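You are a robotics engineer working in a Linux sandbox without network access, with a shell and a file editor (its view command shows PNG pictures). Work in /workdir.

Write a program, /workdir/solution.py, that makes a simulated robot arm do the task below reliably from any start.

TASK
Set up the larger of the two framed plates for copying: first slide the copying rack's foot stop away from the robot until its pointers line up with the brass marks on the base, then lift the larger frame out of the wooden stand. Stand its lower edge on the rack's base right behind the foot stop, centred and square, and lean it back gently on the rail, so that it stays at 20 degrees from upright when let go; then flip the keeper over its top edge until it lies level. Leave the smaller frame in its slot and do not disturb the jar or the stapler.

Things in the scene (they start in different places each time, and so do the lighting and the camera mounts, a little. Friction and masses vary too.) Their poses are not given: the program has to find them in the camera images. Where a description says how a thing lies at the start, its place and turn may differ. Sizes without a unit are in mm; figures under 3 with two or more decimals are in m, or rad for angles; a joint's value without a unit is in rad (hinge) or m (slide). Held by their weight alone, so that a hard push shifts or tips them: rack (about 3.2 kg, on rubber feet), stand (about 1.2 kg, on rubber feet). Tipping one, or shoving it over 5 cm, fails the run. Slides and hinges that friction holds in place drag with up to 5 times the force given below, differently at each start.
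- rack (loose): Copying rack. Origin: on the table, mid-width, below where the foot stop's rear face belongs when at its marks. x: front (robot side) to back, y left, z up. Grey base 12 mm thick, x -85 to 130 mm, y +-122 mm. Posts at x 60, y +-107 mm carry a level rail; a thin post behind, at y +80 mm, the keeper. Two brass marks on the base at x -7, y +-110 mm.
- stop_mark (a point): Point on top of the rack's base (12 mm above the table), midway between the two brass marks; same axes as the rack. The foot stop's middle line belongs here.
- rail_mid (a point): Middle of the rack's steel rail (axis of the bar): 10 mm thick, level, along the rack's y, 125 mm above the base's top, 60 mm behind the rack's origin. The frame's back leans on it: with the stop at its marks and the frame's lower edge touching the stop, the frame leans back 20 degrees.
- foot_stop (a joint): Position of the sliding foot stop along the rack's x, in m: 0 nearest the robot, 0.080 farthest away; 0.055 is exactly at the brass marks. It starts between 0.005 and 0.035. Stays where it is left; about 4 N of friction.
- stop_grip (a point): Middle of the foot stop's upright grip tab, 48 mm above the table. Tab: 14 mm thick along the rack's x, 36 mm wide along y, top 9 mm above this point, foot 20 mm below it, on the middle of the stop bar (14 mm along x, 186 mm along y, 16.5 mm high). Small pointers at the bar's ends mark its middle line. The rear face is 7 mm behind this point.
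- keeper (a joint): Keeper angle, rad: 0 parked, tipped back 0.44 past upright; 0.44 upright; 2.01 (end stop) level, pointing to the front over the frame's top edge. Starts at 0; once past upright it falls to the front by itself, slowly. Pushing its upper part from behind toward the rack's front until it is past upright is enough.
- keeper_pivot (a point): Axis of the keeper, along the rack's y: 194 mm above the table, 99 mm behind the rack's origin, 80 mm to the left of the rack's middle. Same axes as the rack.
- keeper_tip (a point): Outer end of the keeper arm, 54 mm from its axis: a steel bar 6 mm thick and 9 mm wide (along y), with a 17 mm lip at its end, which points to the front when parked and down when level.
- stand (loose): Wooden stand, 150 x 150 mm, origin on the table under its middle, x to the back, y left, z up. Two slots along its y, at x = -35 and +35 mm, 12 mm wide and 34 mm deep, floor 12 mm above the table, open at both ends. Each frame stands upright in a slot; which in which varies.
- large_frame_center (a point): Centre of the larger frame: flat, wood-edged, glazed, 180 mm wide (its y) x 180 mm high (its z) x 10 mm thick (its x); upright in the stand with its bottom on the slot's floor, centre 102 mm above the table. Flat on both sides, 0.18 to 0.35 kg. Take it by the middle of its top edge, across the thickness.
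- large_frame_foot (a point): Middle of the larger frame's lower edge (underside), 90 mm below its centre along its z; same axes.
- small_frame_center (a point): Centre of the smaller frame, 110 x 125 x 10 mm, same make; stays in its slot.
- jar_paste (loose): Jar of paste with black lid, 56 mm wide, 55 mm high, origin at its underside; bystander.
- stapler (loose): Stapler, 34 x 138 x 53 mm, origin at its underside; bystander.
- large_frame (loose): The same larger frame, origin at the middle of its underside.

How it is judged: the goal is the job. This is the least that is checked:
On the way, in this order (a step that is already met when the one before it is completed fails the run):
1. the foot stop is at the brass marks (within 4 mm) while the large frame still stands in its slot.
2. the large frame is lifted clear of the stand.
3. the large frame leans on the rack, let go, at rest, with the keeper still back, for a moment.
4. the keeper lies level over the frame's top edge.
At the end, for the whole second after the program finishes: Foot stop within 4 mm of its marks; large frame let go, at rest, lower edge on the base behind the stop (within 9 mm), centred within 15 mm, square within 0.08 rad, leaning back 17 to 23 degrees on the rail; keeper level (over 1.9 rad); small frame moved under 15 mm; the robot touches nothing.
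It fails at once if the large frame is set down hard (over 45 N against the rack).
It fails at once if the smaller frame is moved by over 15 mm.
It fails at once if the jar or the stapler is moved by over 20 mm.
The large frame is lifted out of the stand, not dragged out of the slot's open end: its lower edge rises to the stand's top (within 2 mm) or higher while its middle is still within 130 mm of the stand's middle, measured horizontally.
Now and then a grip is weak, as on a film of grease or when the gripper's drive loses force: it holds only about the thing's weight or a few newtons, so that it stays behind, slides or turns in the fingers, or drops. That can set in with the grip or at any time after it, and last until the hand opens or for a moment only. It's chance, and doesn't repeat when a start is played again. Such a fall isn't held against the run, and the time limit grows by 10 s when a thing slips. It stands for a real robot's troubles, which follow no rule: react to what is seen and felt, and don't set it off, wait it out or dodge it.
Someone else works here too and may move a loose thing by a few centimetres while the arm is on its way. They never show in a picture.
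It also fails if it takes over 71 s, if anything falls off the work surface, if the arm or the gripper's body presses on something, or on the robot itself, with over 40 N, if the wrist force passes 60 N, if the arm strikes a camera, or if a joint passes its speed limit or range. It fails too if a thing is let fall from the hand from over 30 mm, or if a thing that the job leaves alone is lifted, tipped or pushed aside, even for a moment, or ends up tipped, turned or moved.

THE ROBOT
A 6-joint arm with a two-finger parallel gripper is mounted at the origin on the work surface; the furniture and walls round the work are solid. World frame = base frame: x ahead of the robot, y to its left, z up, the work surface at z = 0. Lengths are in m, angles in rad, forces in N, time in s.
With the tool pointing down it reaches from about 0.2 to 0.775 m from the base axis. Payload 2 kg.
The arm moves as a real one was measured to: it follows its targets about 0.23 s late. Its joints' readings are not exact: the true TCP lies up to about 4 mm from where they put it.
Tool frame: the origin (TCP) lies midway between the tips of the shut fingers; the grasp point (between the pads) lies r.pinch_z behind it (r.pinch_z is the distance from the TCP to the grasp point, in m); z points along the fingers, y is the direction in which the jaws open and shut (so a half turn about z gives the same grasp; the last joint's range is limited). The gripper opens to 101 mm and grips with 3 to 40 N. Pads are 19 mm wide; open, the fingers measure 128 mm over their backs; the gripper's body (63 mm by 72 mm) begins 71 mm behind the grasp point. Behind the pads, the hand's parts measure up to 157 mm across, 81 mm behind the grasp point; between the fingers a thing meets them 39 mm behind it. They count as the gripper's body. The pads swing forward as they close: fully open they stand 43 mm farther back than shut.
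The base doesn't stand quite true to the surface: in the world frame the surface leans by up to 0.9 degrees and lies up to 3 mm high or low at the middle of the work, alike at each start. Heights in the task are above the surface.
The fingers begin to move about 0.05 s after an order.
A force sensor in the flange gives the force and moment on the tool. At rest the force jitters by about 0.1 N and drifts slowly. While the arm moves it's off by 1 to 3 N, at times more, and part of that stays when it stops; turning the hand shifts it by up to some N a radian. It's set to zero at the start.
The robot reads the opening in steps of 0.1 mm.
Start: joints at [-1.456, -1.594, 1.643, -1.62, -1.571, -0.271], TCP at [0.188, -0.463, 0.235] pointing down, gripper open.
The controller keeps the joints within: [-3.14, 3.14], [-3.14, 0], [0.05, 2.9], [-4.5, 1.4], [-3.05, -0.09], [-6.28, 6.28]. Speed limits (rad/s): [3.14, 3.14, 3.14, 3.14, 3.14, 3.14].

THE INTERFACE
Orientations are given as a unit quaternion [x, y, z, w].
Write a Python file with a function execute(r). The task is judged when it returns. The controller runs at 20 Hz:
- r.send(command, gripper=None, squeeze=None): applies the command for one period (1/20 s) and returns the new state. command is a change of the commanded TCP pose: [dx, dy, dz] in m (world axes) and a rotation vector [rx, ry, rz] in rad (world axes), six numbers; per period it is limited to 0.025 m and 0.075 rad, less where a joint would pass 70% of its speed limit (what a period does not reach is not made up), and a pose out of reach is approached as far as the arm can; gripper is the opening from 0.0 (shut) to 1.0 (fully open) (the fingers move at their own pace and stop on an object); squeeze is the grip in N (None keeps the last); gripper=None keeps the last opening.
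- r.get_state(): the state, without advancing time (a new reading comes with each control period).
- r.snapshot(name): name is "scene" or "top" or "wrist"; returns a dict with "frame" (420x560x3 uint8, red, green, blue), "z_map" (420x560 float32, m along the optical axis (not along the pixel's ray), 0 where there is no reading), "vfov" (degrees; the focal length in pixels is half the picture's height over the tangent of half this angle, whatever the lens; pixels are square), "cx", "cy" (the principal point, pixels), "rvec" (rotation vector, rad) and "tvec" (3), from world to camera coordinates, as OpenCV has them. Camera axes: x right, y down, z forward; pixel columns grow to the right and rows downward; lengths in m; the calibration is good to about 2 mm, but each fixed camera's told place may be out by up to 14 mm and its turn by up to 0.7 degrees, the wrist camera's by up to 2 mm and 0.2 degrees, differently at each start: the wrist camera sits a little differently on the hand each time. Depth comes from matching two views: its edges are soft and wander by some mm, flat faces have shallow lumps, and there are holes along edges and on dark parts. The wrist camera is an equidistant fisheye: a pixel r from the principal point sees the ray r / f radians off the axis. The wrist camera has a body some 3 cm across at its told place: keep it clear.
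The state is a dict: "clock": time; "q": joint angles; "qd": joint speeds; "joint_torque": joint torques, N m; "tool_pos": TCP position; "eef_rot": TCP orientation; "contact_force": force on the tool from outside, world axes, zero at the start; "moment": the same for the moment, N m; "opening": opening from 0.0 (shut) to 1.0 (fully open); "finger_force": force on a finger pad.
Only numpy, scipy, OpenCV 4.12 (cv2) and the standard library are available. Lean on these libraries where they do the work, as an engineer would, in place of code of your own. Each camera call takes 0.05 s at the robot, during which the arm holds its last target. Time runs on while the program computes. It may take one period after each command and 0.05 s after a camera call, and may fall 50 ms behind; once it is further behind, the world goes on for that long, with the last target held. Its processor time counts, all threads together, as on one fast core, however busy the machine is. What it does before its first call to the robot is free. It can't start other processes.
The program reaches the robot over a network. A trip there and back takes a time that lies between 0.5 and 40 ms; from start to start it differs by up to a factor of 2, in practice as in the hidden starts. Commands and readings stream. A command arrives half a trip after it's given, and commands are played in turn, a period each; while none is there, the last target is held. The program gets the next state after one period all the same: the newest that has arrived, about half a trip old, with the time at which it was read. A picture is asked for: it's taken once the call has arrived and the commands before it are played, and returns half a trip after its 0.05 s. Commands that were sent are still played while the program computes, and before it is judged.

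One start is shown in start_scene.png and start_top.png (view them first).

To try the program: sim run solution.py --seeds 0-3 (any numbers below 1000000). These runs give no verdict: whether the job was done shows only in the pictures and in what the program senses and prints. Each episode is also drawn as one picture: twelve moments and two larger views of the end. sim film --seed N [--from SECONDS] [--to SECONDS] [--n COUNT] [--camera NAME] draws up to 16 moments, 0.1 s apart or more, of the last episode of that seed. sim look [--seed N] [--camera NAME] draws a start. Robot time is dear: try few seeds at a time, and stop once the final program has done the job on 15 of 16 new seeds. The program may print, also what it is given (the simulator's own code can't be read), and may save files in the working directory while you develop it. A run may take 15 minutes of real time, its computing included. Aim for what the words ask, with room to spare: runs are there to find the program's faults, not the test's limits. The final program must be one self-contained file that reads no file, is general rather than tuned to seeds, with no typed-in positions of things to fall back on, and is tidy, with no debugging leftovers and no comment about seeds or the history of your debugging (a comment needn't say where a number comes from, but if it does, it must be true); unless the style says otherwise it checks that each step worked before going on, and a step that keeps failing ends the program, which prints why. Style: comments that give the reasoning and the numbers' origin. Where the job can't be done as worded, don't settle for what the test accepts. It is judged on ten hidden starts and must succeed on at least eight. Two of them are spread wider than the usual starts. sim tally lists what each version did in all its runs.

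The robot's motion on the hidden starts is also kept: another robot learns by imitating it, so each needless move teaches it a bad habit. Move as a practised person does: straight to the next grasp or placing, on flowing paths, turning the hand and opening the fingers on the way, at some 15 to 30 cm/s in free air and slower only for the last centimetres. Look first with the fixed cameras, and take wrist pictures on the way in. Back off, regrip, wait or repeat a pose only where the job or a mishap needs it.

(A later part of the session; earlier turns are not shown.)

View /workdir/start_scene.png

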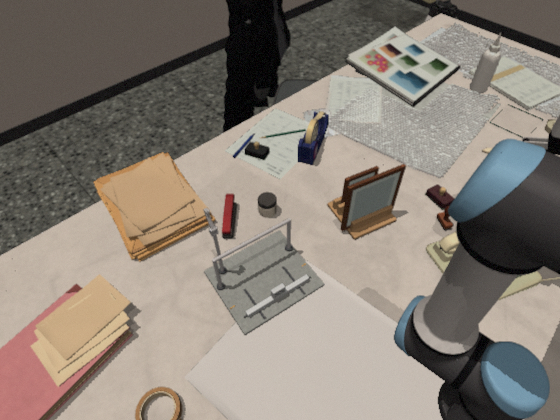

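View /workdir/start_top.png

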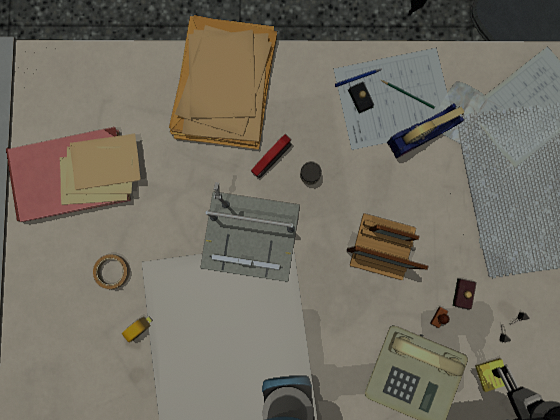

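```bash
cd /workdir; cat > solution.py <<'E'
"""Set the larger framed plate up on the copying rack.

The fixed cameras say roughly where rack and frame are. Everything finer comes from wrist
pictures taken on the way in, and is measured between two things in one picture (stop against
mark, frame against rack), so that the errors of the joints and the camera's mount cancel.

Poses are 4x4 matrices, lengths are in m. Rack, frame and hand all use the same axes: x to the
back, y left, z up. So the hand's x is the jaws' direction and its z points back up the fingers.
The frame's pose is that of the middle of its top edge, where it is seen and held.
"""
from collections import deque

import cv2
import numpy as np
from scipy.optimize import least_squares
from scipy.spatial.transform import Rotation
from scipy.special import expit

cv2.setNumThreads(1)  # all threads' time is charged, so more of them gain nothing
inv, norm = np.linalg.inv, np.linalg.norm

# Sizes from the task; heights are above the table.
BASE_TOP = 0.012
BASE_MID_X, BASE_HALF = 0.0225, (0.1075, 0.122)  # x -85 to 130 mm, y +-122 mm
MARK_X, MARK_Y = -0.007, 0.110
BAR_TOP, BAR_THICK, TAB_TOP = 0.0285, 0.014, 0.057
RAIL_X, RAIL_Z, RAIL_RADIUS, POST_Y = 0.060, 0.137, 0.005, 0.107
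KEEPER_X, KEEPER_Y, KEEPER_Z, KEEPER_LENGTH = 0.099, 0.080, 0.194, 0.054
FRAME_SIZE, FRAME_THICK = 0.180, 0.010
FRAME_TOP, SMALL_TOP, SMALL_WIDTH = 0.192, 0.137, 0.110  # as they stand in their slots
SLOT_PITCH = 0.070
FULL_OPENING, PERIOD = 0.101, 0.05

# Choices.
FREE_SPEED, NEAR_SPEED, TURN_SPEED = 0.27, 0.14, 0.8  # m/s, m/s, rad/s
OPENING = 0.042  # 14 mm to spare on each side of the tab, yet the knuckles clear the rail
CRUISE_Z = FRAME_TOP + 0.045  # the empty hand passes over the frames in the stand
GRIP_DEPTH = 0.034  # deep against slipping; the rail comes 42 mm below the frame's top edge
ENTRY_LEAN = 0.25  # 14 degrees: some 12 mm from both the tab and the rail on the way down
FOOT_GAP = 0.001  # the stop may yield to 4 N, so the frame is put next to it, not against it
TRIES = 4

# The tool's axes in the hand's: the camera rides on the right, as it does at the start.
TOOL_AXES = Rotation.from_matrix([[0, -1, 0], [-1, 0, 0], [0, 0, -1]])


class Mishap(Exception):
    """A step went wrong in a way that another try may mend."""


class Failure(Exception):
    """The job cannot go on."""


# ---------------------------------------------------------------- geometry

def pose(x=0.0, y=0.0, z=0.0, turn=(0.0, 0.0, 0.0)):
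    matrix = np.eye(4)
    matrix[:3, :3] = Rotation.from_rotvec(turn).as_matrix()
    matrix[:3, 3] = x, y, z
    return matrix


def turn_of(matrix):
    return Rotation.from_matrix(matrix[:3, :3]).as_rotvec()


def as_vector(matrix):
    return np.r_[matrix[:3, 3], turn_of(matrix)]


def as_pose(vector):
    return pose(*vector[:3], vector[3:])


def apply(matrix, points):
    return cv2.transform(np.reshape(points, (-1, 1, 3)), matrix[:3]).reshape(-1, 3)


def within(points, *limits):
    """Mask of the points inside a box given as (low, high) for x, y and z."""
    mask = np.ones(len(points), bool)
    for axis, (low, high) in enumerate(limits):
        mask &= (points[:, axis] > low) & (points[:, axis] < high)
    return mask


def thin(points, count):
    return points[::max(1, len(points) // count)]


def fit_plane(points, bands):
    """Pose that moves z = 0 onto the level-ish plane most points lie on, or None.

    The band of accepted points narrows step by step, which sheds whatever lies on the plane.
    """
    if len(points) < 200:
        return None
    points = thin(points, 2500).astype(float)
    design = np.c_[points[:, :2], np.ones(len(points))]
    plane = np.array([0.0, 0.0, np.median(points[:, 2])])
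    for band in bands:
        near = abs(points[:, 2] - design @ plane) < band
        plane = np.linalg.lstsq(design[near], points[near, 2], rcond=None)[0]
    return pose(z=plane[2], turn=(plane[1], -plane[0], 0.0))


def outside_base(x, y):
    """Distance of points (rack axes) from the outline of the rack's base, negative inside."""
    return np.maximum(abs(x - BASE_MID_X) - BASE_HALF[0], abs(y) - BASE_HALF[1])


def unturned(x, y, yaw):
    return x * np.cos(yaw) + y * np.sin(yaw), y * np.cos(yaw) - x * np.sin(yaw)


def distance_to_segments(points, starts, ends):
    """Least distance, seen from above, between any of the points and any of the segments."""
    along = (ends - starts)[..., None, :2]
    offset = points[:, :2] - starts[..., None, :2]
    share = np.clip((offset * along).sum(-1) / ((along * along).sum(-1) + 1e-12), 0, 1)
    return norm(offset - share[..., None] * along, axis=-1).min()


# ---------------------------------------------------------------- pictures

class Picture:
    """A snapshot with its depth as points in the camera's axes."""

    def __init__(self, shot, fisheye, depth_scale=1.0):
        self.colour, self.fisheye = shot["frame"], fisheye
        self.depth = shot["z_map"] * np.float32(depth_scale)
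        self.focal = self.depth.shape[0] / 2 / np.tan(np.radians(shot["vfov"]) / 2)
        self.centre = np.array([shot["cx"], shot["cy"]])
        self.camera = inv(pose(*shot["tvec"], shot["rvec"]))
        # Every second pixel is dense enough and keeps a wrist look inside one control period.
        rows, columns = np.nonzero(self.depth[::2, ::2])
        rows, columns = 2 * rows, 2 * columns
        self.points = self.rays(columns, rows) * self.depth[rows, columns, None]

    def rays(self, columns, rows):
        """Rays through pixels, scaled to a depth of 1."""
        x = ((columns - self.centre[0]) / self.focal).astype(np.float32)
        y = ((rows - self.centre[1]) / self.focal).astype(np.float32)
        if self.fisheye:
            angle = np.sqrt(x * x + y * y) + 1e-9
            stretch = np.tan(angle) / angle
            x, y = x * stretch, y * stretch
        return np.stack([x, y, np.ones_like(x)], axis=-1)

    def points_in(self, axes):
        return apply(inv(axes) @ self.camera, self.points)

    def eye_in(self, axes):
        return (inv(axes) @ self.camera)[:3, 3]

    def project(self, axes, point, margin):
        """Column, row and depth of a point in the fisheye picture; None beyond its margin."""
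        x, y, z = (inv(self.camera) @ axes @ np.r_[point, 1.0])[:3]
        off_axis = np.hypot(x, y) + 1e-9
        pixel = self.centre + self.focal * np.arctan2(off_axis, z) * np.array([x, y]) / off_axis
        if np.any(pixel < margin) or np.any(pixel > np.array(self.depth.shape[::-1]) - 1 - margin):
            return None
        return int(round(pixel[0])), int(round(pixel[1])), z

    def sees_past(self, axes, point):
        """Whether the camera looks through this point onto something well behind it."""
        seen = self.project(axes, point, 3)
        if seen is None:
            return False
        column, row, depth = seen
        return np.mean(self.depth[row - 2:row + 3, column - 2:column + 3] > depth + 0.03) > 0.5


def onto_level(points, eye, height):
    """Slide points along their lines of sight onto a level plane.

    Soft depth smears an outline along the line of sight; this puts it back where it is.
    """
    return eye + (points - eye) * ((height - eye[2]) / (points[:, 2:] - eye[2]))


# ---------------------------------------------------------------- fixed cameras

CELL = 0.005
MAP_CORNER, MAP_SHAPE = np.array([0.25, -0.55]), (120, 220)  # the table within the arm's reach


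def table_points(picture):
    """The table's pose as a fixed camera sees it, and that camera's points relative to it."""
    x_limits, y_limits = np.c_[MAP_CORNER, MAP_CORNER + CELL * (np.array(MAP_SHAPE) - 1)]
    points = picture.points_in(np.eye(4))
    points = points[within(points, x_limits, y_limits)]
    table = fit_plane(points, (0.02, 0.01, 0.006, 0.005, 0.004))
    if table is None:
        raise Failure("a fixed camera does not show the table")
    points = apply(inv(table), points)
    return table, points[within(points, x_limits, y_limits)]


def best_match(points, values, template):
    """Score and pose of the best place and turn for a template on a map of the points' values."""
    cells = tuple(((points[:, :2] - MAP_CORNER) / CELL).astype(int).T)
    chart = np.zeros(MAP_SHAPE, np.float32)
    np.maximum.at(chart, cells, values)
    x, y = np.mgrid[-40:41, -40:41] * CELL
    matches = []
    for yaw in np.arange(-0.75, 0.76, 0.05):  # both things roughly face the robot
        kernel = template(*unturned(x, y, yaw)).astype(np.float32)
        scores = cv2.filter2D(chart, -1, kernel, borderType=cv2.BORDER_CONSTANT)
        _, score, _, (column, row) = cv2.minMaxLoc(scores)
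        matches.append((score, *(MAP_CORNER + CELL * (np.array([row, column]) + 0.5)), yaw))
    score, x, y, yaw = max(matches)
    return score, pose(x, y, 0.0, (0.0, 0.0, yaw))


def survey_rack(picture):
    """The rack is the one plate of its size 12 mm above the table."""
    def template(x, y):
        distance = outside_base(x, y)
        plate, border = distance < 0, (distance > 0) & (distance < 0.025)
        return plate / plate.sum() - border / border.sum()

    table, points = table_points(picture)
    score, rack = best_match(points, np.exp(-((points[:, 2] - BASE_TOP) / 0.006) ** 2), template)
    return table @ rack if score > 0.15 else None


def survey_frame(picture):
    """The large frame is the one long upright sheet that stands higher than the rail."""
    def template(x, y):
        sheet = np.exp(-(x / CELL) ** 2) * (abs(y) < FRAME_SIZE / 2)
        return sheet / sheet.sum()

    table, points = table_points(picture)
    points = points[(points[:, 2] > RAIL_Z + 0.013) & (points[:, 2] < FRAME_TOP + 0.01)]
    score, frame = best_match(points, 1.0, template)
    return table @ frame @ pose(z=FRAME_TOP) if score > 0.3 else None


# ---------------------------------------------------------------- wrist camera

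def fit_base(picture, rack):
    """Refine the rack's pose from the outline and the plane of its base; None if out of view."""
    points = picture.points_in(rack)
    points = points[within(points, (-0.3, 0.3), (-0.3, 0.3), (-0.03, 0.04))]
    table = fit_plane(points[outside_base(points[:, 0], points[:, 1]) > 0.03],
                      (0.01, 0.005, 0.003, 0.002))
    if table is None:
        return None
    rack, points = rack @ table, apply(inv(table), points)
    points = points[abs(points[:, 2] - BASE_TOP / 2) < BASE_TOP / 2 + 0.004]
    on_base = np.clip((points[:, 2] - 0.003) / 0.006, 0, 1)  # paper on the table counts as table
    samples = np.c_[onto_level(points, picture.eye_in(rack), BASE_TOP)[:, :2], on_base]

    def distance(place, at):
        return outside_base(*unturned(at[:, 0] - place[0], at[:, 1] - place[1], place[2]))

    # A blurred outline first, to catch a rack that was moved by centimetres, then a sharp one.
    place = np.zeros(3)
    for blur in (0.015, 0.005, 0.0012):
        near = thin(samples[abs(distance(place, samples)) < 5 * blur], 1200)
        if len(near) < 150:
            return None
        place = least_squares(lambda p: expit(-distance(p, near) / blur) - near[:, 2], place,
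                              x_scale=(1, 1, 8), ftol=1e-3, max_nfev=10).x
    shift = pose(place[0], place[1], 0.0, (0.0, 0.0, place[2]))
    points = apply(inv(shift), points)
    top = fit_plane(points[outside_base(points[:, 0], points[:, 1]) < -0.006], (0.003, 0.002))
    return None if top is None else rack @ shift @ top @ pose(z=-BASE_TOP)


def find_mark(picture, rack, side):
    """Centre (x, y) of the brass mark on one side (+1 left, -1 right), or None if it is hidden."""
    expected = np.array([MARK_X, side * MARK_Y, BASE_TOP])
    reach = 18  # pixels; the mark is under 25 long in the closest picture
    seen = picture.project(rack, expected, 8)
    if seen is None:
        return None
    column, row, _ = seen
    window = np.s_[max(row - reach, 0):row + reach, max(column - reach, 0):column + reach]
    colour, depth = picture.colour[window].astype(float), picture.depth[window]
    rows, columns = np.indices(depth.shape) + np.reshape([part.start for part in window], (2, 1, 1))
    spots = apply(inv(rack) @ picture.camera, picture.rays(columns, rows))
    spots = onto_level(spots, picture.eye_in(rack), BASE_TOP)
    # Yellowness relative to brightness holds up in shadow; the grey base sets its zero.
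    yellow = ((colour[..., 0] + colour[..., 1] - 2 * colour[..., 2]) / (colour.sum(2) + 30)).ravel()
    near = within(spots - expected, (-0.007, 0.007), (-0.0115, 0.0115))
    level = abs(depth.ravel() - seen[2]) < 0.015
    if not near.any() or level[near].mean() < 0.8:
        return None
    weight = np.clip(yellow - np.median(yellow[near]) - 0.1, 0, None) * near
    if np.count_nonzero(weight) < 8:
        return None
    return weight @ spots[:, :2] / weight.sum()


def find_rack(picture, rack):
    """The rack's pose, confirmed by a brass mark, and the marks' spacing if both show."""
    rack = fit_base(picture, rack)
    if rack is None:
        return None, None
    right, left = find_mark(picture, rack, -1), find_mark(picture, rack, 1)
    if right is not None and left is not None:
        span = left - right
        middle = pose(*(left + right) / 2, 0.0, (0.0, 0.0, np.arctan2(-span[0], span[1])))
        return rack @ middle @ pose(x=-MARK_X), norm(span)
    if right is None and left is None:
        return None, None
    return rack @ pose(x=(left if right is None else right)[0] - MARK_X), None


def find_stop(picture, rack):
    """The x of the foot stop's middle line, from the top of its bar on the camera's side."""
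    points = picture.points_in(rack)
    points = points[within(points, (-0.075, 0.03), (-0.088, -0.028),
                           (BAR_TOP - 0.005, BAR_TOP + 0.005))]
    if len(points) < 40:
        return None
    x = onto_level(points, picture.eye_in(rack), BAR_TOP)[:, 0]
    x = x[abs(x - np.median(x)) < 0.75 * BAR_THICK]
    return float(x.mean()) if len(x) >= 40 else None


def find_frame(picture, frame, reach, drop):
    """The pose of the frame's top edge, within `reach` of the expected and `drop` below it."""
    points = picture.points_in(frame)
    points = points[within(points, (-reach, reach), (-0.1 - reach, 0.1 + reach), (-drop, 0.02))]
    if len(points) < 60:
        return None

    # The best supported line seen from above, so that the keeper nearby has no say.
    def best_strip(yaw):
        across = unturned(points[:, 0], points[:, 1], yaw)[0]
        counts = np.convolve(np.bincount(((across + 0.3) / 0.002).astype(int)), np.ones(6), "same")
        return counts.max(), counts.argmax() * 0.002 - 0.3, yaw

    _, offset, yaw = max(map(best_strip, np.arange(-0.42, 0.43, 0.03)))
    strip = pose(turn=(0.0, 0.0, yaw)) @ pose(x=offset)
    points = apply(inv(strip), points)
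    points = points[abs(points[:, 0]) < 0.010]

    # The crest of each 8 mm slice lies on the top edge, whatever shows of the face below.
    slices = np.floor(points[:, 1] / 0.008)
    crests = []
    for index in np.unique(slices):
        part = points[slices == index]
        part = part[part[:, 2] > np.percentile(part[:, 2], 85) - 0.003]
        if len(part) >= 6:
            crests.append(part.mean(0))
    if len(crests) < 5:
        return None
    line = cv2.fitLine(np.array(crests) * 1000, cv2.DIST_L1, 0, 0.01, 0.001).ravel().astype(float)
    along = line[:3] * np.sign(line[1])
    edge = pose(*line[3:] / 1000, (np.arcsin(along[2]), 0.0, np.arctan2(-along[0], along[1])))
    points = apply(inv(edge), points)
    y = points[(abs(points[:, 0]) < 0.007) & (abs(points[:, 2]) < 0.004), 1]
    if len(y) < 40:
        return None

    # An end counts only if the table shows beyond it; else the hand or the border cut it off.
    edge = frame @ strip @ edge
    middles = [end - side * FRAME_SIZE / 2
               for side, end in zip((-1, 1), np.percentile(y, (0.5, 99.5)))
               if picture.sees_past(edge, (0.0, end + side * 0.010, 0.0))]
    if not middles or np.ptp(middles) > 0.015:
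        return None
    return edge @ pose(y=np.mean(middles))


def keeper_elevation(picture, rack):
    """Angle of the keeper above level (0 pointing to the front), or None if it does not show."""
    points = picture.points_in(rack @ pose(KEEPER_X, KEEPER_Y, KEEPER_Z))
    points = points[within(points, (-0.06, 0.06), (-0.006, 0.006), (-0.004, 0.06))]
    radius = np.hypot(points[:, 0], points[:, 2])
    on_arm = (radius > 0.025) & (radius < KEEPER_LENGTH - 0.004)
    if on_arm.sum() < 8:
        return None
    # The face that shows lies 3 mm, half the bar's thickness, off the line through the axis.
    return np.median(np.arctan2(points[:, 2], -points[:, 0])[on_arm] - 0.003 / radius[on_arm])


# ---------------------------------------------------------------- the arm

class Arm:
    """Flowing motion: a lead point runs from goal to goal and the arm gets its moving average.

    Averaging over 0.3 s ramps the speed and rounds the corners, also when a goal changes on the
    way, so successive moves join up without stopping.
    """

    def __init__(self, robot):
        self.robot = robot
        self.state = robot.get_state()
        self.sent = as_vector(self.hand)
        self.forces = deque([self.state["contact_force"]], maxlen=5)
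        self.opening, self.squeeze = FULL_OPENING, 30.0
        self.hold(self.hand)

    @property
    def hand(self):
        turn = Rotation.from_quat(self.state["eef_rot"]) * TOOL_AXES.inv()
        return pose(*self.state["tool_pos"], turn.as_rotvec())

    @property
    def gap(self):
        return self.state["opening"] * FULL_OPENING

    @property
    def clock(self):
        return self.state["clock"]

    @property
    def force(self):
        return self.state["contact_force"]

    def hold(self, hand):
        """Drop whatever motion is under way and stay at this pose."""
        self.lead = as_vector(hand)
        self.trail = deque([self.lead] * 6, maxlen=6)

    def step(self):
        self.trail.append(self.lead)
        target = np.mean(self.trail, axis=0)
        move = target[:3] - self.sent[:3]
        turn = (Rotation.from_rotvec(target[3:]) * Rotation.from_rotvec(self.sent[3:]).inv())
        turn = turn.as_rotvec()
        # The controller drops what passes 25 mm or 0.075 rad a period, so never ask for that.
        share = 1 / max(1.0, norm(move) / 0.024, norm(turn) / 0.07)
        self.state = self.robot.send(np.r_[move, turn] * share, self.opening / FULL_OPENING,
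                                     self.squeeze)
        self.sent = self.sent + (target - self.sent) * share
        self.forces.append(self.force)

    def advance(self, goal, speed):
        """One period toward a goal; True once the lead point is there."""
        way = as_vector(goal) - self.lead
        periods = max(norm(way[:3]) / speed, norm(way[3:]) / TURN_SPEED) / PERIOD
        self.lead = self.lead + way / max(1.0, periods)
        self.step()
        return periods <= 1

    def lag(self):
        return norm(self.lead[:3] - self.state["tool_pos"])

    def settle(self, tolerance, limit=1.0):
        """Let the arm catch up with the lead point."""
        end = self.clock + limit
        while self.lag() > tolerance and self.clock < end:
            self.step()

    def close(self, squeeze):
        """Shut the fingers until they stop; returns the gap between them."""
        self.opening, self.squeeze = 0.0, squeeze
        start, before = self.clock, np.inf
        while self.clock < start + 0.25 or (before - self.gap > 0.0003 and self.clock < start + 2):
            before = self.gap
            self.step()
        return self.gap

    def release(self, opening):
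        """Open the fingers, and go on as soon as they are well on their way."""
        free, end = min(self.gap + 0.008, opening - 0.002), self.clock + 1.0
        self.opening = opening
        while self.gap < free and self.clock < end:
            self.step()


# ---------------------------------------------------------------- the job

class Job:
    def __init__(self, robot):
        self.robot = robot
        self.arm = Arm(robot)
        self.rack = survey_rack(Picture(robot.snapshot("top"), False))
        self.frame = survey_frame(Picture(robot.snapshot("scene"), False))
        if self.frame is None:
            self.frame = survey_frame(Picture(robot.snapshot("top"), False))
        if self.rack is None or self.frame is None:
            raise Failure("the fixed cameras do not show both the rack and the large frame")
        # The arm stands still here, so this gives the camera's place on the hand, and from it
        # the hand's pose at the very moment of any later picture.
        self.mount = inv(self.arm.hand) @ Picture(robot.snapshot("wrist"), True).camera
        self.depth_scales = []
        self.stop_x = MARK_X - 0.035  # middle of its range at the start, until it is seen
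        self.small_side = 0.0  # +1 if the small frame stands behind the large one, -1 in front
        self.held = None  # the frame's pose in the hand
        self.on_rack = False
        self.looked = self.rack_seen = self.frame_seen = -np.inf

    # ---- looking

    def picture(self):
        """A wrist picture without the hand's own points, and the hand's pose when it was taken."""
        scale = np.median(self.depth_scales) if self.depth_scales else 1.0
        picture = Picture(self.robot.snapshot("wrist"), True, scale)
        picture.scale, picture.hand = scale, picture.camera @ inv(self.mount)
        points = picture.points_in(picture.hand)
        fingers = within(points, (-0.07, 0.07), (-0.024, 0.024), (-0.005, 0.2))
        body = within(points, (-0.09, 0.09), (-0.06, 0.06), (0.07, 0.3))
        picture.points = picture.points[~(fingers | body)]
        self.looked = self.arm.clock
        return picture

    def see_rack(self, picture):
        rack, spacing = find_rack(picture, self.rack)
        if rack is None:
            return False
        if spacing is not None and abs(spacing / (2 * MARK_Y) - 1) < 0.025:
            # Stereo depth is out by up to about 1 %; the marks' known spacing measures that.
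            self.depth_scales.append(picture.scale * 2 * MARK_Y / spacing)
        self.rack, self.rack_seen = rack, self.arm.clock
        return True

    def look_at_stop(self):
        """Update rack and stop; returns the picture if it showed both."""
        picture = self.picture()
        stop_x = find_stop(picture, self.rack) if self.see_rack(picture) else None
        if stop_x is None:
            return None
        self.stop_x = stop_x
        return picture

    def look_at_rack(self):
        self.see_rack(self.picture())

    def look_at_frame(self):
        """Update the frame's pose where it stands, in its slot or on the rack."""
        picture = self.picture()
        frame = find_frame(picture, self.frame, 0.09, 0.025)
        if frame is None:
            return False
        if not self.on_rack:
            # It stands true to the table, whose lean the rack's broad base gives more exactly.
            relative = inv(self.rack) @ frame
            frame = self.rack @ pose(*relative[:3, 3], (0.0, 0.0, turn_of(relative)[2]))
            points = picture.points_in(frame @ pose(z=SMALL_TOP - FRAME_TOP))
            front, back = (within(points, (x - 0.015, x + 0.015), (-0.07, 0.07), (-0.05, 0.01)).sum()
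                           for x in (-SLOT_PITCH, SLOT_PITCH))
            if abs(back - front) > 30:
                self.small_side = np.sign(back - front)
        self.frame, self.frame_seen = frame, self.arm.clock
        return True

    def look_at_grip(self, picture):
        """Update the frame's pose in the hand; returns how far its top edge has slipped."""
        frame = find_frame(picture, picture.hand @ self.held, 0.015, GRIP_DEPTH + 0.02)
        if frame is None:
            return 0.0
        seen = inv(picture.hand) @ frame
        # The pads fix all of its turn but that about the jaws' axis, which shows to 0.02 rad.
        roll = turn_of(seen)[0]
        if abs(roll) < 0.02:
            seen, roll = seen @ pose(y=-FRAME_SIZE / 4) @ pose(turn=(-roll, 0.0, 0.0)), 0.0
            seen = seen @ pose(y=FRAME_SIZE / 4)
        # Its place between the jaws is best read in the middle of the part that shows.
        across = (seen @ pose(y=-FRAME_SIZE / 4))[0, 3]
        slip = self.held[2, 3] - seen[2, 3]
        self.held = pose(across, seen[1, 3], seen[2, 3], (roll, 0.0, 0.0))
        return slip

    def look_while_carrying(self):
        picture = self.picture()
        self.look_at_grip(picture)
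        if norm((picture.hand - self.rack)[:2, 3]) < 0.25:
            self.see_rack(picture)

    # ---- moving

    def move(self, goal, speed, look=None, steady=False, force_limit=15.0):
        """Send the lead point to goal(), which pictures taken on the way keep up to date.

        A `steady` move is too close in to swerve, so it gives up if its goal has shifted.
        """
        arm, first = self.arm, goal()
        while not arm.advance(goal(), speed):
            self.check(force_limit)
            if look and arm.clock - self.looked > 0.35:
                look()
                if steady and norm((goal() - first)[:3, 3]) > 0.010:
                    arm.hold(arm.hand)
                    raise Mishap("the goal was moved")

    def check(self, force_limit=15.0):
        arm = self.arm
        if norm(arm.force) > force_limit:
            arm.hold(arm.hand)
            raise Mishap("the hand met something")
        if self.held is not None and arm.gap < FRAME_THICK / 2:
            arm.hold(arm.hand)
            raise Mishap("the frame slid out of the fingers")

    def when_near(self, goal, look):
        """Pictures from afar would only make the motion stutter."""
        return lambda: norm((goal() - self.arm.hand)[:2, 3]) < 0.22 and look()

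    def await_sight(self, seen, look, what):
        """Go on only with a picture from the last second; as a rule one was taken on the way."""
        end = self.arm.clock + 1.2
        while self.arm.clock - seen() > 1.0:
            if self.arm.clock > end:
                raise Mishap(f"the wrist camera does not show {what}")
            self.arm.step()
            look()

    def back_off(self, distance):
        """Open the fingers and withdraw along them."""
        self.held = None
        self.arm.release(OPENING)
        above = self.arm.hand @ pose(z=distance)
        while not self.arm.advance(above, NEAR_SPEED):
            pass

    # ---- step 1: the foot stop

    def set_stop(self):
        arm = self.arm
        grip_z = TAB_TOP - 0.018  # the tips stay 10 mm above the bar

        def over_tab(height):
            return lambda: self.rack @ pose(self.stop_x, 0.0, height)

        hover = over_tab(TAB_TOP + 0.055)
        look = self.when_near(hover, self.look_at_stop)
        arm.opening = OPENING
        away = (inv(hover()) @ arm.hand)[:2, 3]
        if norm(away) > 0.12:
            # Stay above the frames until over the rack, then slope down in front of the rail.
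            x, y = 0.09 * away / norm(away)
            self.move(lambda: over_tab(CRUISE_Z)() @ pose(min(x, -0.025), y), FREE_SPEED, look)
        self.move(hover, 0.22, look)
        self.await_sight(lambda: self.rack_seen, self.look_at_stop, "the rack")
        self.move(over_tab(TAB_TOP + 0.005), NEAR_SPEED, look, steady=True)
        self.move(over_tab(grip_z), 0.08, look, steady=True)
        arm.settle(0.008)
        if abs(arm.close(40.0) - BAR_THICK) > 0.004:
            raise Mishap("the fingers missed the stop's tab")

        # Slide by what the picture shows to be left, so a rack that creeps along does no harm.
        start = self.rack
        for _ in range(5):
            picture = self.look_at_stop()
            if picture is None:
                raise Mishap("the stop and its mark do not show")
            left = MARK_X - self.stop_x
            if abs(left) < 0.0008:
                break
            if norm((self.rack - start)[:2, 3]) > 0.012 or arm.gap > BAR_THICK + 0.006:
                raise Mishap("the stop does not follow the hand")
            goal = as_pose(arm.lead)
            goal[:3, 3] += self.rack[:3, 0] * (left + (inv(goal) @ picture.hand)[0, 3])
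            self.move(lambda: goal, 0.06, force_limit=35.0)  # it drags with up to 20 N
            arm.settle(0.0006, limit=0.7)
        if abs(MARK_X - self.stop_x) > 0.002:
            raise Mishap("the stop is not at its marks")
        arm.release(0.034)  # no wider while the knuckles pass the rail
        clear = as_pose(arm.lead) @ pose(z=0.035)
        self.move(lambda: clear, NEAR_SPEED)
        self.look_at_stop()
        if abs(MARK_X - self.stop_x) > 0.002:
            raise Mishap("the stop moved when it was let go")

    # ---- step 2: the frame

    def go_to_stand(self):
        """Rise in front of the rail and cross over to the frame, above the keeper if need be."""
        side = np.sign((inv(self.rack) @ self.frame)[1, 3])
        risen = self.rack @ pose(-0.025, 0.06 * side, CRUISE_Z - 0.01)
        keeper = apply(self.rack, np.array([KEEPER_X + 0.012, KEEPER_Y, 0.0]))
        over_keeper = distance_to_segments(keeper, risen[:3, 3], self.frame[:3, 3]) < 0.08
        if over_keeper:
            risen = risen @ pose(z=0.055)
        self.move(lambda: risen, FREE_SPEED)
        return 0.09 if over_keeper else 0.055

    def take_frame(self, hover_height):
        arm = self.arm

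        def over_edge(height):
            return lambda: self.frame @ pose(z=height)

        look = self.when_near(over_edge(0.0), self.look_at_frame)
        arm.opening = OPENING
        self.move(over_edge(hover_height), FREE_SPEED, look)
        self.await_sight(lambda: self.frame_seen, self.look_at_frame, "the large frame")
        self.move(over_edge(-0.005), NEAR_SPEED, look, steady=True)
        self.move(over_edge(-GRIP_DEPTH), 0.1, look, steady=True)
        arm.settle(0.006)
        if abs(arm.close(30.0) - FRAME_THICK) > 0.004:
            raise Mishap("the fingers missed the frame")
        self.held = pose(z=(inv(arm.hand) @ self.frame)[2, 3])

    def carrying(self, frame):
        """The hand's goal for a goal of the frame, however that lies in the fingers by then."""
        return lambda: frame() @ inv(self.held)

    def leaning(self, lean, lift=0.0):
        """The frame leaning about its rear lower edge behind the stop, drawn up by `lift`."""
        heel = self.stop_x + BAR_THICK / 2 + FOOT_GAP + FRAME_THICK
        return (self.rack @ pose(heel, 0.0, BASE_TOP, (0.0, lean, 0.0))
                @ pose(-FRAME_THICK / 2, 0.0, FRAME_SIZE + lift))

    def plan_carry(self):
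        """The shortest, lowest way from the slot to the front of the rail.

        Returns a via point and the end, both as poses of the frame relative to the rack.
        """
        start = inv(self.rack) @ self.frame
        spread = np.linspace(-1, 1, 13)[:, None]
        small = np.vstack([apply(start, [side * SLOT_PITCH, 0, 0] + spread * [0, SMALL_WIDTH / 2 + 0.015, 0])
                           for side in (-1, 1) if side != -self.small_side])
        # Points, height, and berth: the rack gets a wide one, since someone may shift it.
        obstacles = [(small, SMALL_TOP, 0.035),
                     ([RAIL_X, 0, 0] + spread * [0, POST_Y + 0.008, 0], RAIL_Z + RAIL_RADIUS, 0.055),
                     ([KEEPER_X + 0.01, KEEPER_Y, 0] + spread * [0.02, 0, 0],
                      KEEPER_Z + KEEPER_LENGTH, 0.045)]
        first, last = np.r_[start[:2, 3], turn_of(start)[2]], np.array([-0.005, 0.0, 0.0])
        options = []
        for along, ahead in [(0.5, 0.5), (0.5, 0.0), (0.5, 1.0), (0.25, 1.0), (0.0, 1.0)]:
            via = first + (last - first) * [ahead, along, along]
            path = np.vstack([np.linspace(first, via, 12), np.linspace(via, last, 12)])
            half = FRAME_SIZE / 2 * np.c_[-np.sin(path[:, 2]), np.cos(path[:, 2])]
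            ends = path[:, :2] - half, path[:, :2] + half
            height = TAB_TOP  # the tab is also higher than the stand, the jar and the stapler
            for points, top, berth in obstacles:
                at_start = distance_to_segments(points, ends[0][0], ends[1][0])
                if distance_to_segments(points, *ends) < min(berth, at_start - 0.002):
                    height = max(height, top)
            length = norm((via - first)[:2]) + norm((last - via)[:2])
            options.append((length + 2 * height, height, tuple(via)))
        _, height, via = min(options)
        top = height + 0.028 + FRAME_SIZE
        return [pose(x, y, top, (0.0, 0.0, yaw)) for x, y, yaw in (via, last)]

    def lift_and_carry(self):
        via, end = self.plan_carry()
        rise = end[2, 3] - (inv(self.rack) @ self.frame)[2, 3]
        # Straight up the slot; look whether the frame comes along while it can still go back.
        self.move(self.carrying(lambda: self.frame @ pose(z=0.07)), NEAR_SPEED)
        if self.look_at_grip(self.picture()) > 0.003:
            self.move(self.carrying(lambda: self.frame), 0.08)
            self.arm.settle(0.002)
            raise Mishap("the frame slipped as it was lifted")
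        self.move(self.carrying(lambda: self.frame @ pose(z=rise)), 0.22)
        self.move(self.carrying(lambda: self.rack @ via), FREE_SPEED, self.look_while_carrying)
        self.on_rack = True
        self.move(self.carrying(lambda: self.rack @ end), 0.22, self.look_while_carrying)

    def stand_on_rack(self):
        arm, look = self.arm, self.look_while_carrying
        self.await_sight(lambda: self.rack_seen, look, "the rack")
        # Down along its own plane, which brings the lower edge in behind the stop last.
        self.move(self.carrying(lambda: self.leaning(ENTRY_LEAN, 0.062)), NEAR_SPEED, look)
        self.move(self.carrying(lambda: self.leaning(ENTRY_LEAN, 0.020)), 0.1, look)
        arm.squeeze = 12.0  # from here on the frame slides in the pads before it is pressed hard
        self.move(self.carrying(lambda: self.leaning(ENTRY_LEAN, 0.004)), 0.05, look)
        arm.settle(0.006)

        # Feel for the base. The sensor's zero wanders, so take it from just before.
        free = np.median(arm.forces, axis=0)[2]
        below = self.leaning(ENTRY_LEAN) @ inv(self.held)
        below[2, 3] -= 0.008
        while arm.force[2] - free < 4.0:
            self.check()
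            if arm.advance(below, 0.012) and arm.lag() < 0.001:
                raise Mishap("the frame did not meet the base")
        standing = arm.hand
        arm.hold(standing)

        # Turn about the heel until the back is half a millimetre from the rail.
        heel = standing @ self.held @ pose(FRAME_THICK / 2, 0.0, -FRAME_SIZE)
        x, _, z = (inv(heel) @ self.rack @ pose(RAIL_X, 0.0, RAIL_Z))[:3, 3]
        more = np.arctan2(x, z) - (RAIL_RADIUS + 0.0005) / np.hypot(x, z)
        for share in (0.5, 1.0):
            self.move(lambda: heel @ pose(turn=(0.0, share * more, 0.0)) @ inv(heel) @ standing,
                      0.04, force_limit=30.0)
        arm.settle(0.001)
        self.frame, self.held = arm.hand @ self.held, None
        arm.release(0.030)

    def check_leaning(self):
        """Withdraw, and see on the way that the frame has stayed where it belongs."""
        clear = self.frame @ pose(z=0.025)
        self.move(lambda: clear, NEAR_SPEED)
        self.frame_seen = -np.inf
        self.await_sight(lambda: self.frame_seen, self.look_at_frame, "the frame on the rack")
        error = inv(self.leaning(np.radians(20))) @ self.frame
        if np.any(abs(error[:3, 3]) > (0.007, 0.010, 0.007)) or abs(turn_of(error)[2]) > 0.05:
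            raise Mishap("the frame does not lean where it should")

    # ---- step 3: the keeper

    def flip_keeper(self):
        arm = self.arm
        # The tips bear 33 mm above the axis, where the parked keeper's back is 19 mm behind it;
        # the shut fingers are 27 mm thick.
        height, behind = KEEPER_Z + 0.033, KEEPER_X + 0.056

        def at(x, y, z):
            return lambda: self.rack @ pose(x, y, z)

        self.move(at(KEEPER_X + 0.02, 0.01, height), 0.2, self.look_at_rack)
        arm.opening = 0.0
        self.move(at(behind, KEEPER_Y - 0.035, height), 0.2, self.look_at_rack)
        self.move(at(behind, KEEPER_Y, height), NEAR_SPEED, self.look_at_rack)
        self.move(at(behind - 0.018, KEEPER_Y, height), 0.08)
        self.move(at(KEEPER_X + 0.002, KEEPER_Y, height), 0.08)
        arm.settle(0.004)
        # From higher up the camera sees past the fingers while the keeper falls.
        self.move(at(KEEPER_X + 0.002, KEEPER_Y, height + 0.055), NEAR_SPEED)
        end = arm.clock + 4.0
        while arm.clock < end:
            for _ in range(4):
                arm.step()
            picture = self.picture()
            self.see_rack(picture)
            elevation = keeper_elevation(picture, self.rack)
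            if elevation is not None and elevation < 0.08:
                return
        raise Mishap("the keeper does not lie level")

    def run(self):
        self.set_stop()
        self.take_frame(self.go_to_stand())
        self.lift_and_carry()
        self.stand_on_rack()
        self.check_leaning()
        self.flip_keeper()


def execute(r):
    try:
        Job(r).run()
    except (Failure, Mishap) as failure:
        print(f"Stopped: {failure}.")
E
cat > t.py <<'E'
from solution import *
import pickle,time
np.set_printoptions(precision=4,suppress=True,linewidth=170)
for i in range(8):
    d=pickle.load(open(f'data/cap{i}.pkl','rb'));t=time.time()
    print(as_vector(survey_rack(Picture(d['top'],False))),as_vector(survey_frame(Picture(d['scene'],False))),time.time()-t)
for n in (0,1):
  k,f,log,pics=pickle.load(open(f'data/ex{n}.pkl','rb'))
  for s in pics:
    if s['tag']=='s':continue
    for off in ((0,0,0),(.04,-.035,.15),(-.04,.04,-.2)):
      t=time.process_time();p=Picture(s,True)
      if 'f' in s['tag']:
        r=find_frame(p,pose(f[0]+off[0],f[1]+off[1],.192,(0,0,f[2]+off[2])),.09,.025);print(s['tag'],None if r is None else as_vector(r),round(time.process_time()-t,3))
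      else:
        r,sp=find_rack(p,pose(k[0]+off[0],k[1]+off[1],0,(0,0,k[2]+off[2])))
        print(s['tag'],None if r is None else (as_vector(r),sp,find_stop(p,r),as_vector(inv(r)@fit_base(p,r))[[0,1,5]]),round(time.process_time()-t,3))
E
python3 t.py
```

```text
[ 0.5875 -0.1625  0.0103 -0.0056  0.0004 -0.15  ] [ 0.6184  0.2174  0.1801  0.0004  0.0047 -0.05  ] 0.13205885887145996
[ 0.4175  0.0975 -0.0034 -0.0005  0.008   0.2   ] [ 0.4384 -0.1569  0.1854 -0.0032  0.0047 -0.1   ] 0.1336991786956787
[ 0.5575 -0.2275  0.0142 -0.0088  0.0079 -0.15  ] [ 0.5299  0.2278  0.1964 -0.0023  0.0126 -0.1   ] 0.15600037574768066
[ 0.4325  0.2324  0.0021 -0.0169  0.0113  0.05  ] [ 0.4234 -0.2947  0.1967 -0.0147  0.0031 -0.2   ] 0.16006183624267578
[ 0.5575 -0.1875 -0.0085 -0.0093  0.0095 -0.2   ] [ 0.5696  0.2994  0.1983 -0.0094  0.0116  0.1   ] 0.16043543815612793
[ 0.5525  0.1425 -0.0055 -0.0078  0.0052 -0.1   ] [ 0.5445 -0.28    0.1971 -0.0148  0.0085 -0.3   ] 0.16035199165344238
[ 0.5325 -0.2475  0.0168 -0.0169  0.0031 -0.05  ] [ 0.6628  0.194   0.1984 -0.0078  0.001  -0.1   ] 0.14826512336730957
[ 0.4975  0.1425  0.0027 -0.008  -0.0061 -0.1   ] [ 0.5195 -0.2514  0.1894 -0.0056  0.0109  0.05  ] 0.12491726875305176
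mv0 (array([ 0.5584, -0.2358,  0.0086, -0.0134, -0.0023, -0.1912]), None, -0.04174193279815184, array([-0.0005,  0.    ,  0.0001])) 0.039
mv0 (array([ 0.5583, -0.2358,  0.0086, -0.0134, -0.0023, -0.1911]), None, -0.0417393775829378, array([-0.0005, -0.    ,  0.    ])) 0.027
mv0 (array([ 0.5583, -0.2358,  0.0086, -0.0135, -0.0023, -0.1911]), None, -0.041738688114199556, array([-0.0005,  0.    ,  0.    ])) 0.041
mv1 (array([ 0.5601, -0.2342,  0.0083, -0.0125, -0.0027, -0.1956]), np.float64(0.21781621932421927), -0.041624566957849746, array([-0.0002, -0.0003,  0.0087])) 0.032
mv1 (array([ 0.5601, -0.2342,  0.0083, -0.0125, -0.0027, -0.1956]), np.float64(0.21781621701855824), -0.04162455949120981, array([-0.0002, -0.0003,  0.0087])) 0.035
mv1 (array([ 0.5601, -0.2342,  0.0083, -0.0125, -0.0026, -0.1956]), np.float64(0.21781061317214218), -0.04162542962742807, array([-0.0002, -0.0003,  0.0087])) 0.035
mv2 (array([ 0.5603, -0.233 ,  0.008 , -0.0117, -0.0017, -0.1952]), np.float64(0.21833291996408247), -0.04105827781793922, array([0.0004, 0.    , 0.0106])) 0.031
mv2 (array([ 0.5603, -0.233 ,  0.008 , -0.0117, -0.0017, -0.1952]), np.float64(0.21833303650903826), -0.041057828107467755, array([0.0005, 0.    , 0.0105])) 0.035
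mv2 (array([ 0.5603, -0.233 ,  0.008 , -0.0117, -0.0017, -0.1952]), np.float64(0.21833239070846025), -0.041058270208763195, array([0.0004, 0.    , 0.0106])) 0.029
r180 (array([ 0.5604, -0.2323,  0.0078, -0.011 , -0.0025, -0.1952]), np.float64(0.21806225562803258), -0.04092437157265462, array([ 0.0014,  0.0004, -0.0007])) 0.04
r180 (array([ 0.5604, -0.2323,  0.0078, -0.0115, -0.0024, -0.1953]), np.float64(0.21807856260519445), -0.04092051096182814, array([ 0.0014,  0.0004, -0.0006])) 0.037
r180 (array([ 0.5604, -0.2323,  0.0078, -0.0111, -0.0027, -0.1952]), np.float64(0.21807092243920684), -0.040920526102510894, array([ 0.0014,  0.0004, -0.0005])) 0.033
r100 (array([ 0.5596, -0.2323,  0.0072, -0.011 , -0.0017, -0.195 ]), np.float64(0.21833277585863883), -0.041474442764992944, array([-0.0004,  0.001 ,  0.0023])) 0.042
r100 (array([ 0.5596, -0.2323,  0.0071, -0.0111, -0.0021, -0.195 ]), np.float64(0.21835469454642398), -0.04146960594147684, array([-0.0004,  0.0011,  0.0024])) 0.041
r100 (array([ 0.5596, -0.2323,  0.0071, -0.0114, -0.002 , -0.1951]), np.float64(0.2183882839559405), -0.0414832775577798, array([-0.0004,  0.001 ,  0.0023])) 0.036
g14 (array([ 0.5596, -0.2323,  0.0072, -0.0111, -0.0019, -0.1951]), np.float64(0.2182946473138455), -0.04146435087512564, array([-0.0002,  0.0011, -0.0028])) 0.038
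g14 (array([ 0.5596, -0.2323,  0.0071, -0.0115, -0.0022, -0.1952]), np.float64(0.21834352703615986), -0.04146993921176085, array([-0.0002,  0.0011, -0.0026])) 0.038
g14 (array([ 0.5596, -0.2323,  0.0072, -0.0113, -0.0017, -0.1952]), np.float64(0.218307265895123), -0.041466520910759655, array([-0.0002,  0.0011, -0.0027])) 0.038
g0 (array([ 0.5602, -0.2313,  0.0071, -0.0114, -0.0021, -0.1988]), None, -0.04148737576630392, array([-0.0006, -0.    ,  0.    ])) 0.04
g0 (array([ 0.5602, -0.2312,  0.0071, -0.012 , -0.002 , -0.1986]), None, -0.04146763429931267, array([-0.0005, -0.0001, -0.0001])) 0.038
g0 (array([ 0.5602, -0.2313,  0.0071, -0.0117, -0.0018, -0.1991]), None, -0.04150162987391434, array([-0.0006,  0.0001,  0.0003])) 0.036
mvf None 0.007
mvf None 0.006
mvf None 0.006
f270 [ 0.5418  0.2291  0.1943 -0.01    0.0005 -0.0895] 0.006
f270 [ 0.5419  0.2291  0.1943 -0.0098  0.0005 -0.0904] 0.006
f270 [ 0.5419  0.2291  0.1943 -0.0103  0.0005 -0.0909] 0.006
f220 [ 0.542   0.2334  0.1937 -0.0094  0.0005 -0.0859] 0.007
f220 [ 0.5421  0.2334  0.1937 -0.009   0.0005 -0.0878] 0.007
f220 [ 0.5421  0.2334  0.1937 -0.0084  0.0004 -0.0838] 0.006
mv0 (array([ 0.5605,  0.1335, -0.0023, -0.0091,  0.0009, -0.0846]), None, -0.04465177200476573, array([-0.0017, -0.    ,  0.0002])) 0.027
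mv0 (array([ 0.5606,  0.1335, -0.0023, -0.0091,  0.0009, -0.0852]), None, -0.04468344878192384, array([-0.0018, -0.0001,  0.0015])) 0.025
mv0 (array([ 0.5605,  0.1334, -0.0023, -0.0091,  0.0009, -0.084 ]), None, -0.04460759879483917, array([-0.0017,  0.    ,  0.0002])) 0.02
mv1 (array([ 0.5608,  0.1373, -0.0026, -0.0101,  0.0006, -0.0885]), np.float64(0.22049868486574217), -0.043442020639585945, array([-0.0034, -0.0026,  0.0123])) 0.021
mv1 (array([ 0.5608,  0.1373, -0.0026, -0.0101,  0.0006, -0.0887]), np.float64(0.22058594893493122), -0.043454198383422404, array([-0.0034, -0.0026,  0.0121])) 0.024
mv1 (array([ 0.5607,  0.1374, -0.0026, -0.0101,  0.0005, -0.0874]), np.float64(0.22060924391491285), -0.04338547156457017, array([-0.0034, -0.0028,  0.0121])) 0.027
mv2 (array([ 0.5604,  0.1378, -0.0025, -0.0105,  0.0001, -0.0897]), np.float64(0.22119047264549638), -0.043087934992804534, array([-0.002 , -0.002 ,  0.0146])) 0.026
mv2 (array([ 0.5604,  0.1378, -0.0025, -0.0105,  0.0002, -0.0897]), np.float64(0.22118928277351108), -0.04308810114636231, array([-0.002 , -0.002 ,  0.0146])) 0.022
mv2 (array([ 0.5604,  0.1378, -0.0025, -0.0105,  0.0001, -0.0897]), np.float64(0.2211905166083169), -0.04308798349470664, array([-0.002 , -0.002 ,  0.0146])) 0.033
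r180 (array([ 0.5601,  0.1379, -0.0023, -0.01  ,  0.0008, -0.0898]), np.float64(0.22092089791924846), -0.04278797727883518, array([-0.0006, -0.001 ,  0.0001])) 0.033
r180 (array([ 0.5601,  0.1379, -0.0023, -0.01  ,  0.001 , -0.0898]), np.float64(0.22090978913306622), -0.042790205407738015, array([-0.0006, -0.001 ,  0.0001])) 0.021
r180 (array([ 0.5601,  0.1379, -0.0023, -0.0103,  0.0012, -0.0899]), np.float64(0.2209300299240429), -0.04279314295272142, array([-0.0006, -0.001 ,  0.0002])) 0.03
r100 (array([ 0.5603,  0.1379, -0.0018, -0.0101,  0.0005, -0.0898]), np.float64(0.22103122424423174), -0.04354949526606062, array([-0.0011, -0.0006, -0.0028])) 0.032
r100 (array([ 0.5603,  0.1379, -0.0018, -0.0101,  0.001 , -0.0898]), np.float64(0.22102937079812532), -0.04357380078646873, array([-0.0011, -0.0006, -0.0027])) 0.026
r100 (array([ 0.5603,  0.1379, -0.0018, -0.0101,  0.001 , -0.0898]), np.float64(0.22102511600323435), -0.04357377826357721, array([-0.0011, -0.0006, -0.0027])) 0.025
g14 (array([ 0.5602,  0.1379, -0.0018, -0.0094,  0.0012, -0.0896]), np.float64(0.22088646814356544), -0.04355542016451124, array([-0.0011, -0.0003, -0.0012])) 0.025
g14 (array([ 0.5602,  0.1379, -0.0018, -0.0095,  0.001 , -0.0896]), np.float64(0.22089254418114973), -0.04355082038281618, array([-0.0011, -0.0003, -0.0012])) 0.024
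g14 (array([ 0.5602,  0.1378, -0.0018, -0.0093,  0.001 , -0.0895]), np.float64(0.22085948467301023), -0.043549996222156204, array([-0.0011, -0.0003, -0.0013])) 0.03
g0 (array([ 0.5605,  0.1375, -0.0018, -0.0095,  0.0013, -0.092 ]), None, -0.043542336381700665, array([-0.0013,  0.0001, -0.    ])) 0.03
g0 (array([ 0.5606,  0.1382, -0.0017, -0.0098,  0.0012, -0.0926]), None, -0.043504855405147216, array([-0.0013, -0.0006,  0.0006])) 0.024
g0 (array([ 0.5604,  0.1373, -0.0018, -0.0099,  0.0014, -0.0918]), None, -0.0434963307729784, array([-0.0012,  0.0003, -0.0003])) 0.035
mvf [ 0.5377 -0.2826  0.1937 -0.0142  0.0025 -0.3373] 0.005
mvf [ 0.5376 -0.2826  0.1937 -0.0131  0.0023 -0.339 ] 0.007
mvf [ 0.5377 -0.2826  0.1937 -0.0141  0.0024 -0.3368] 0.007
f270 [ 0.5401 -0.2769  0.1934 -0.0113  0.002  -0.336 ] 0.007
f270 [ 0.5402 -0.2769  0.1933 -0.0125  0.0022 -0.3363] 0.007
f270 [ 0.5401 -0.2769  0.1934 -0.0118  0.002  -0.3373] 0.008
f220 [ 0.5401 -0.2765  0.1938 -0.0103  0.0018 -0.3381] 0.007
f220 [ 0.5401 -0.2765  0.1937 -0.012   0.0021 -0.3392] 0.006
f220 [ 0.5401 -0.2765  0.1938 -0.011   0.0019 -0.3383] 0.007
```

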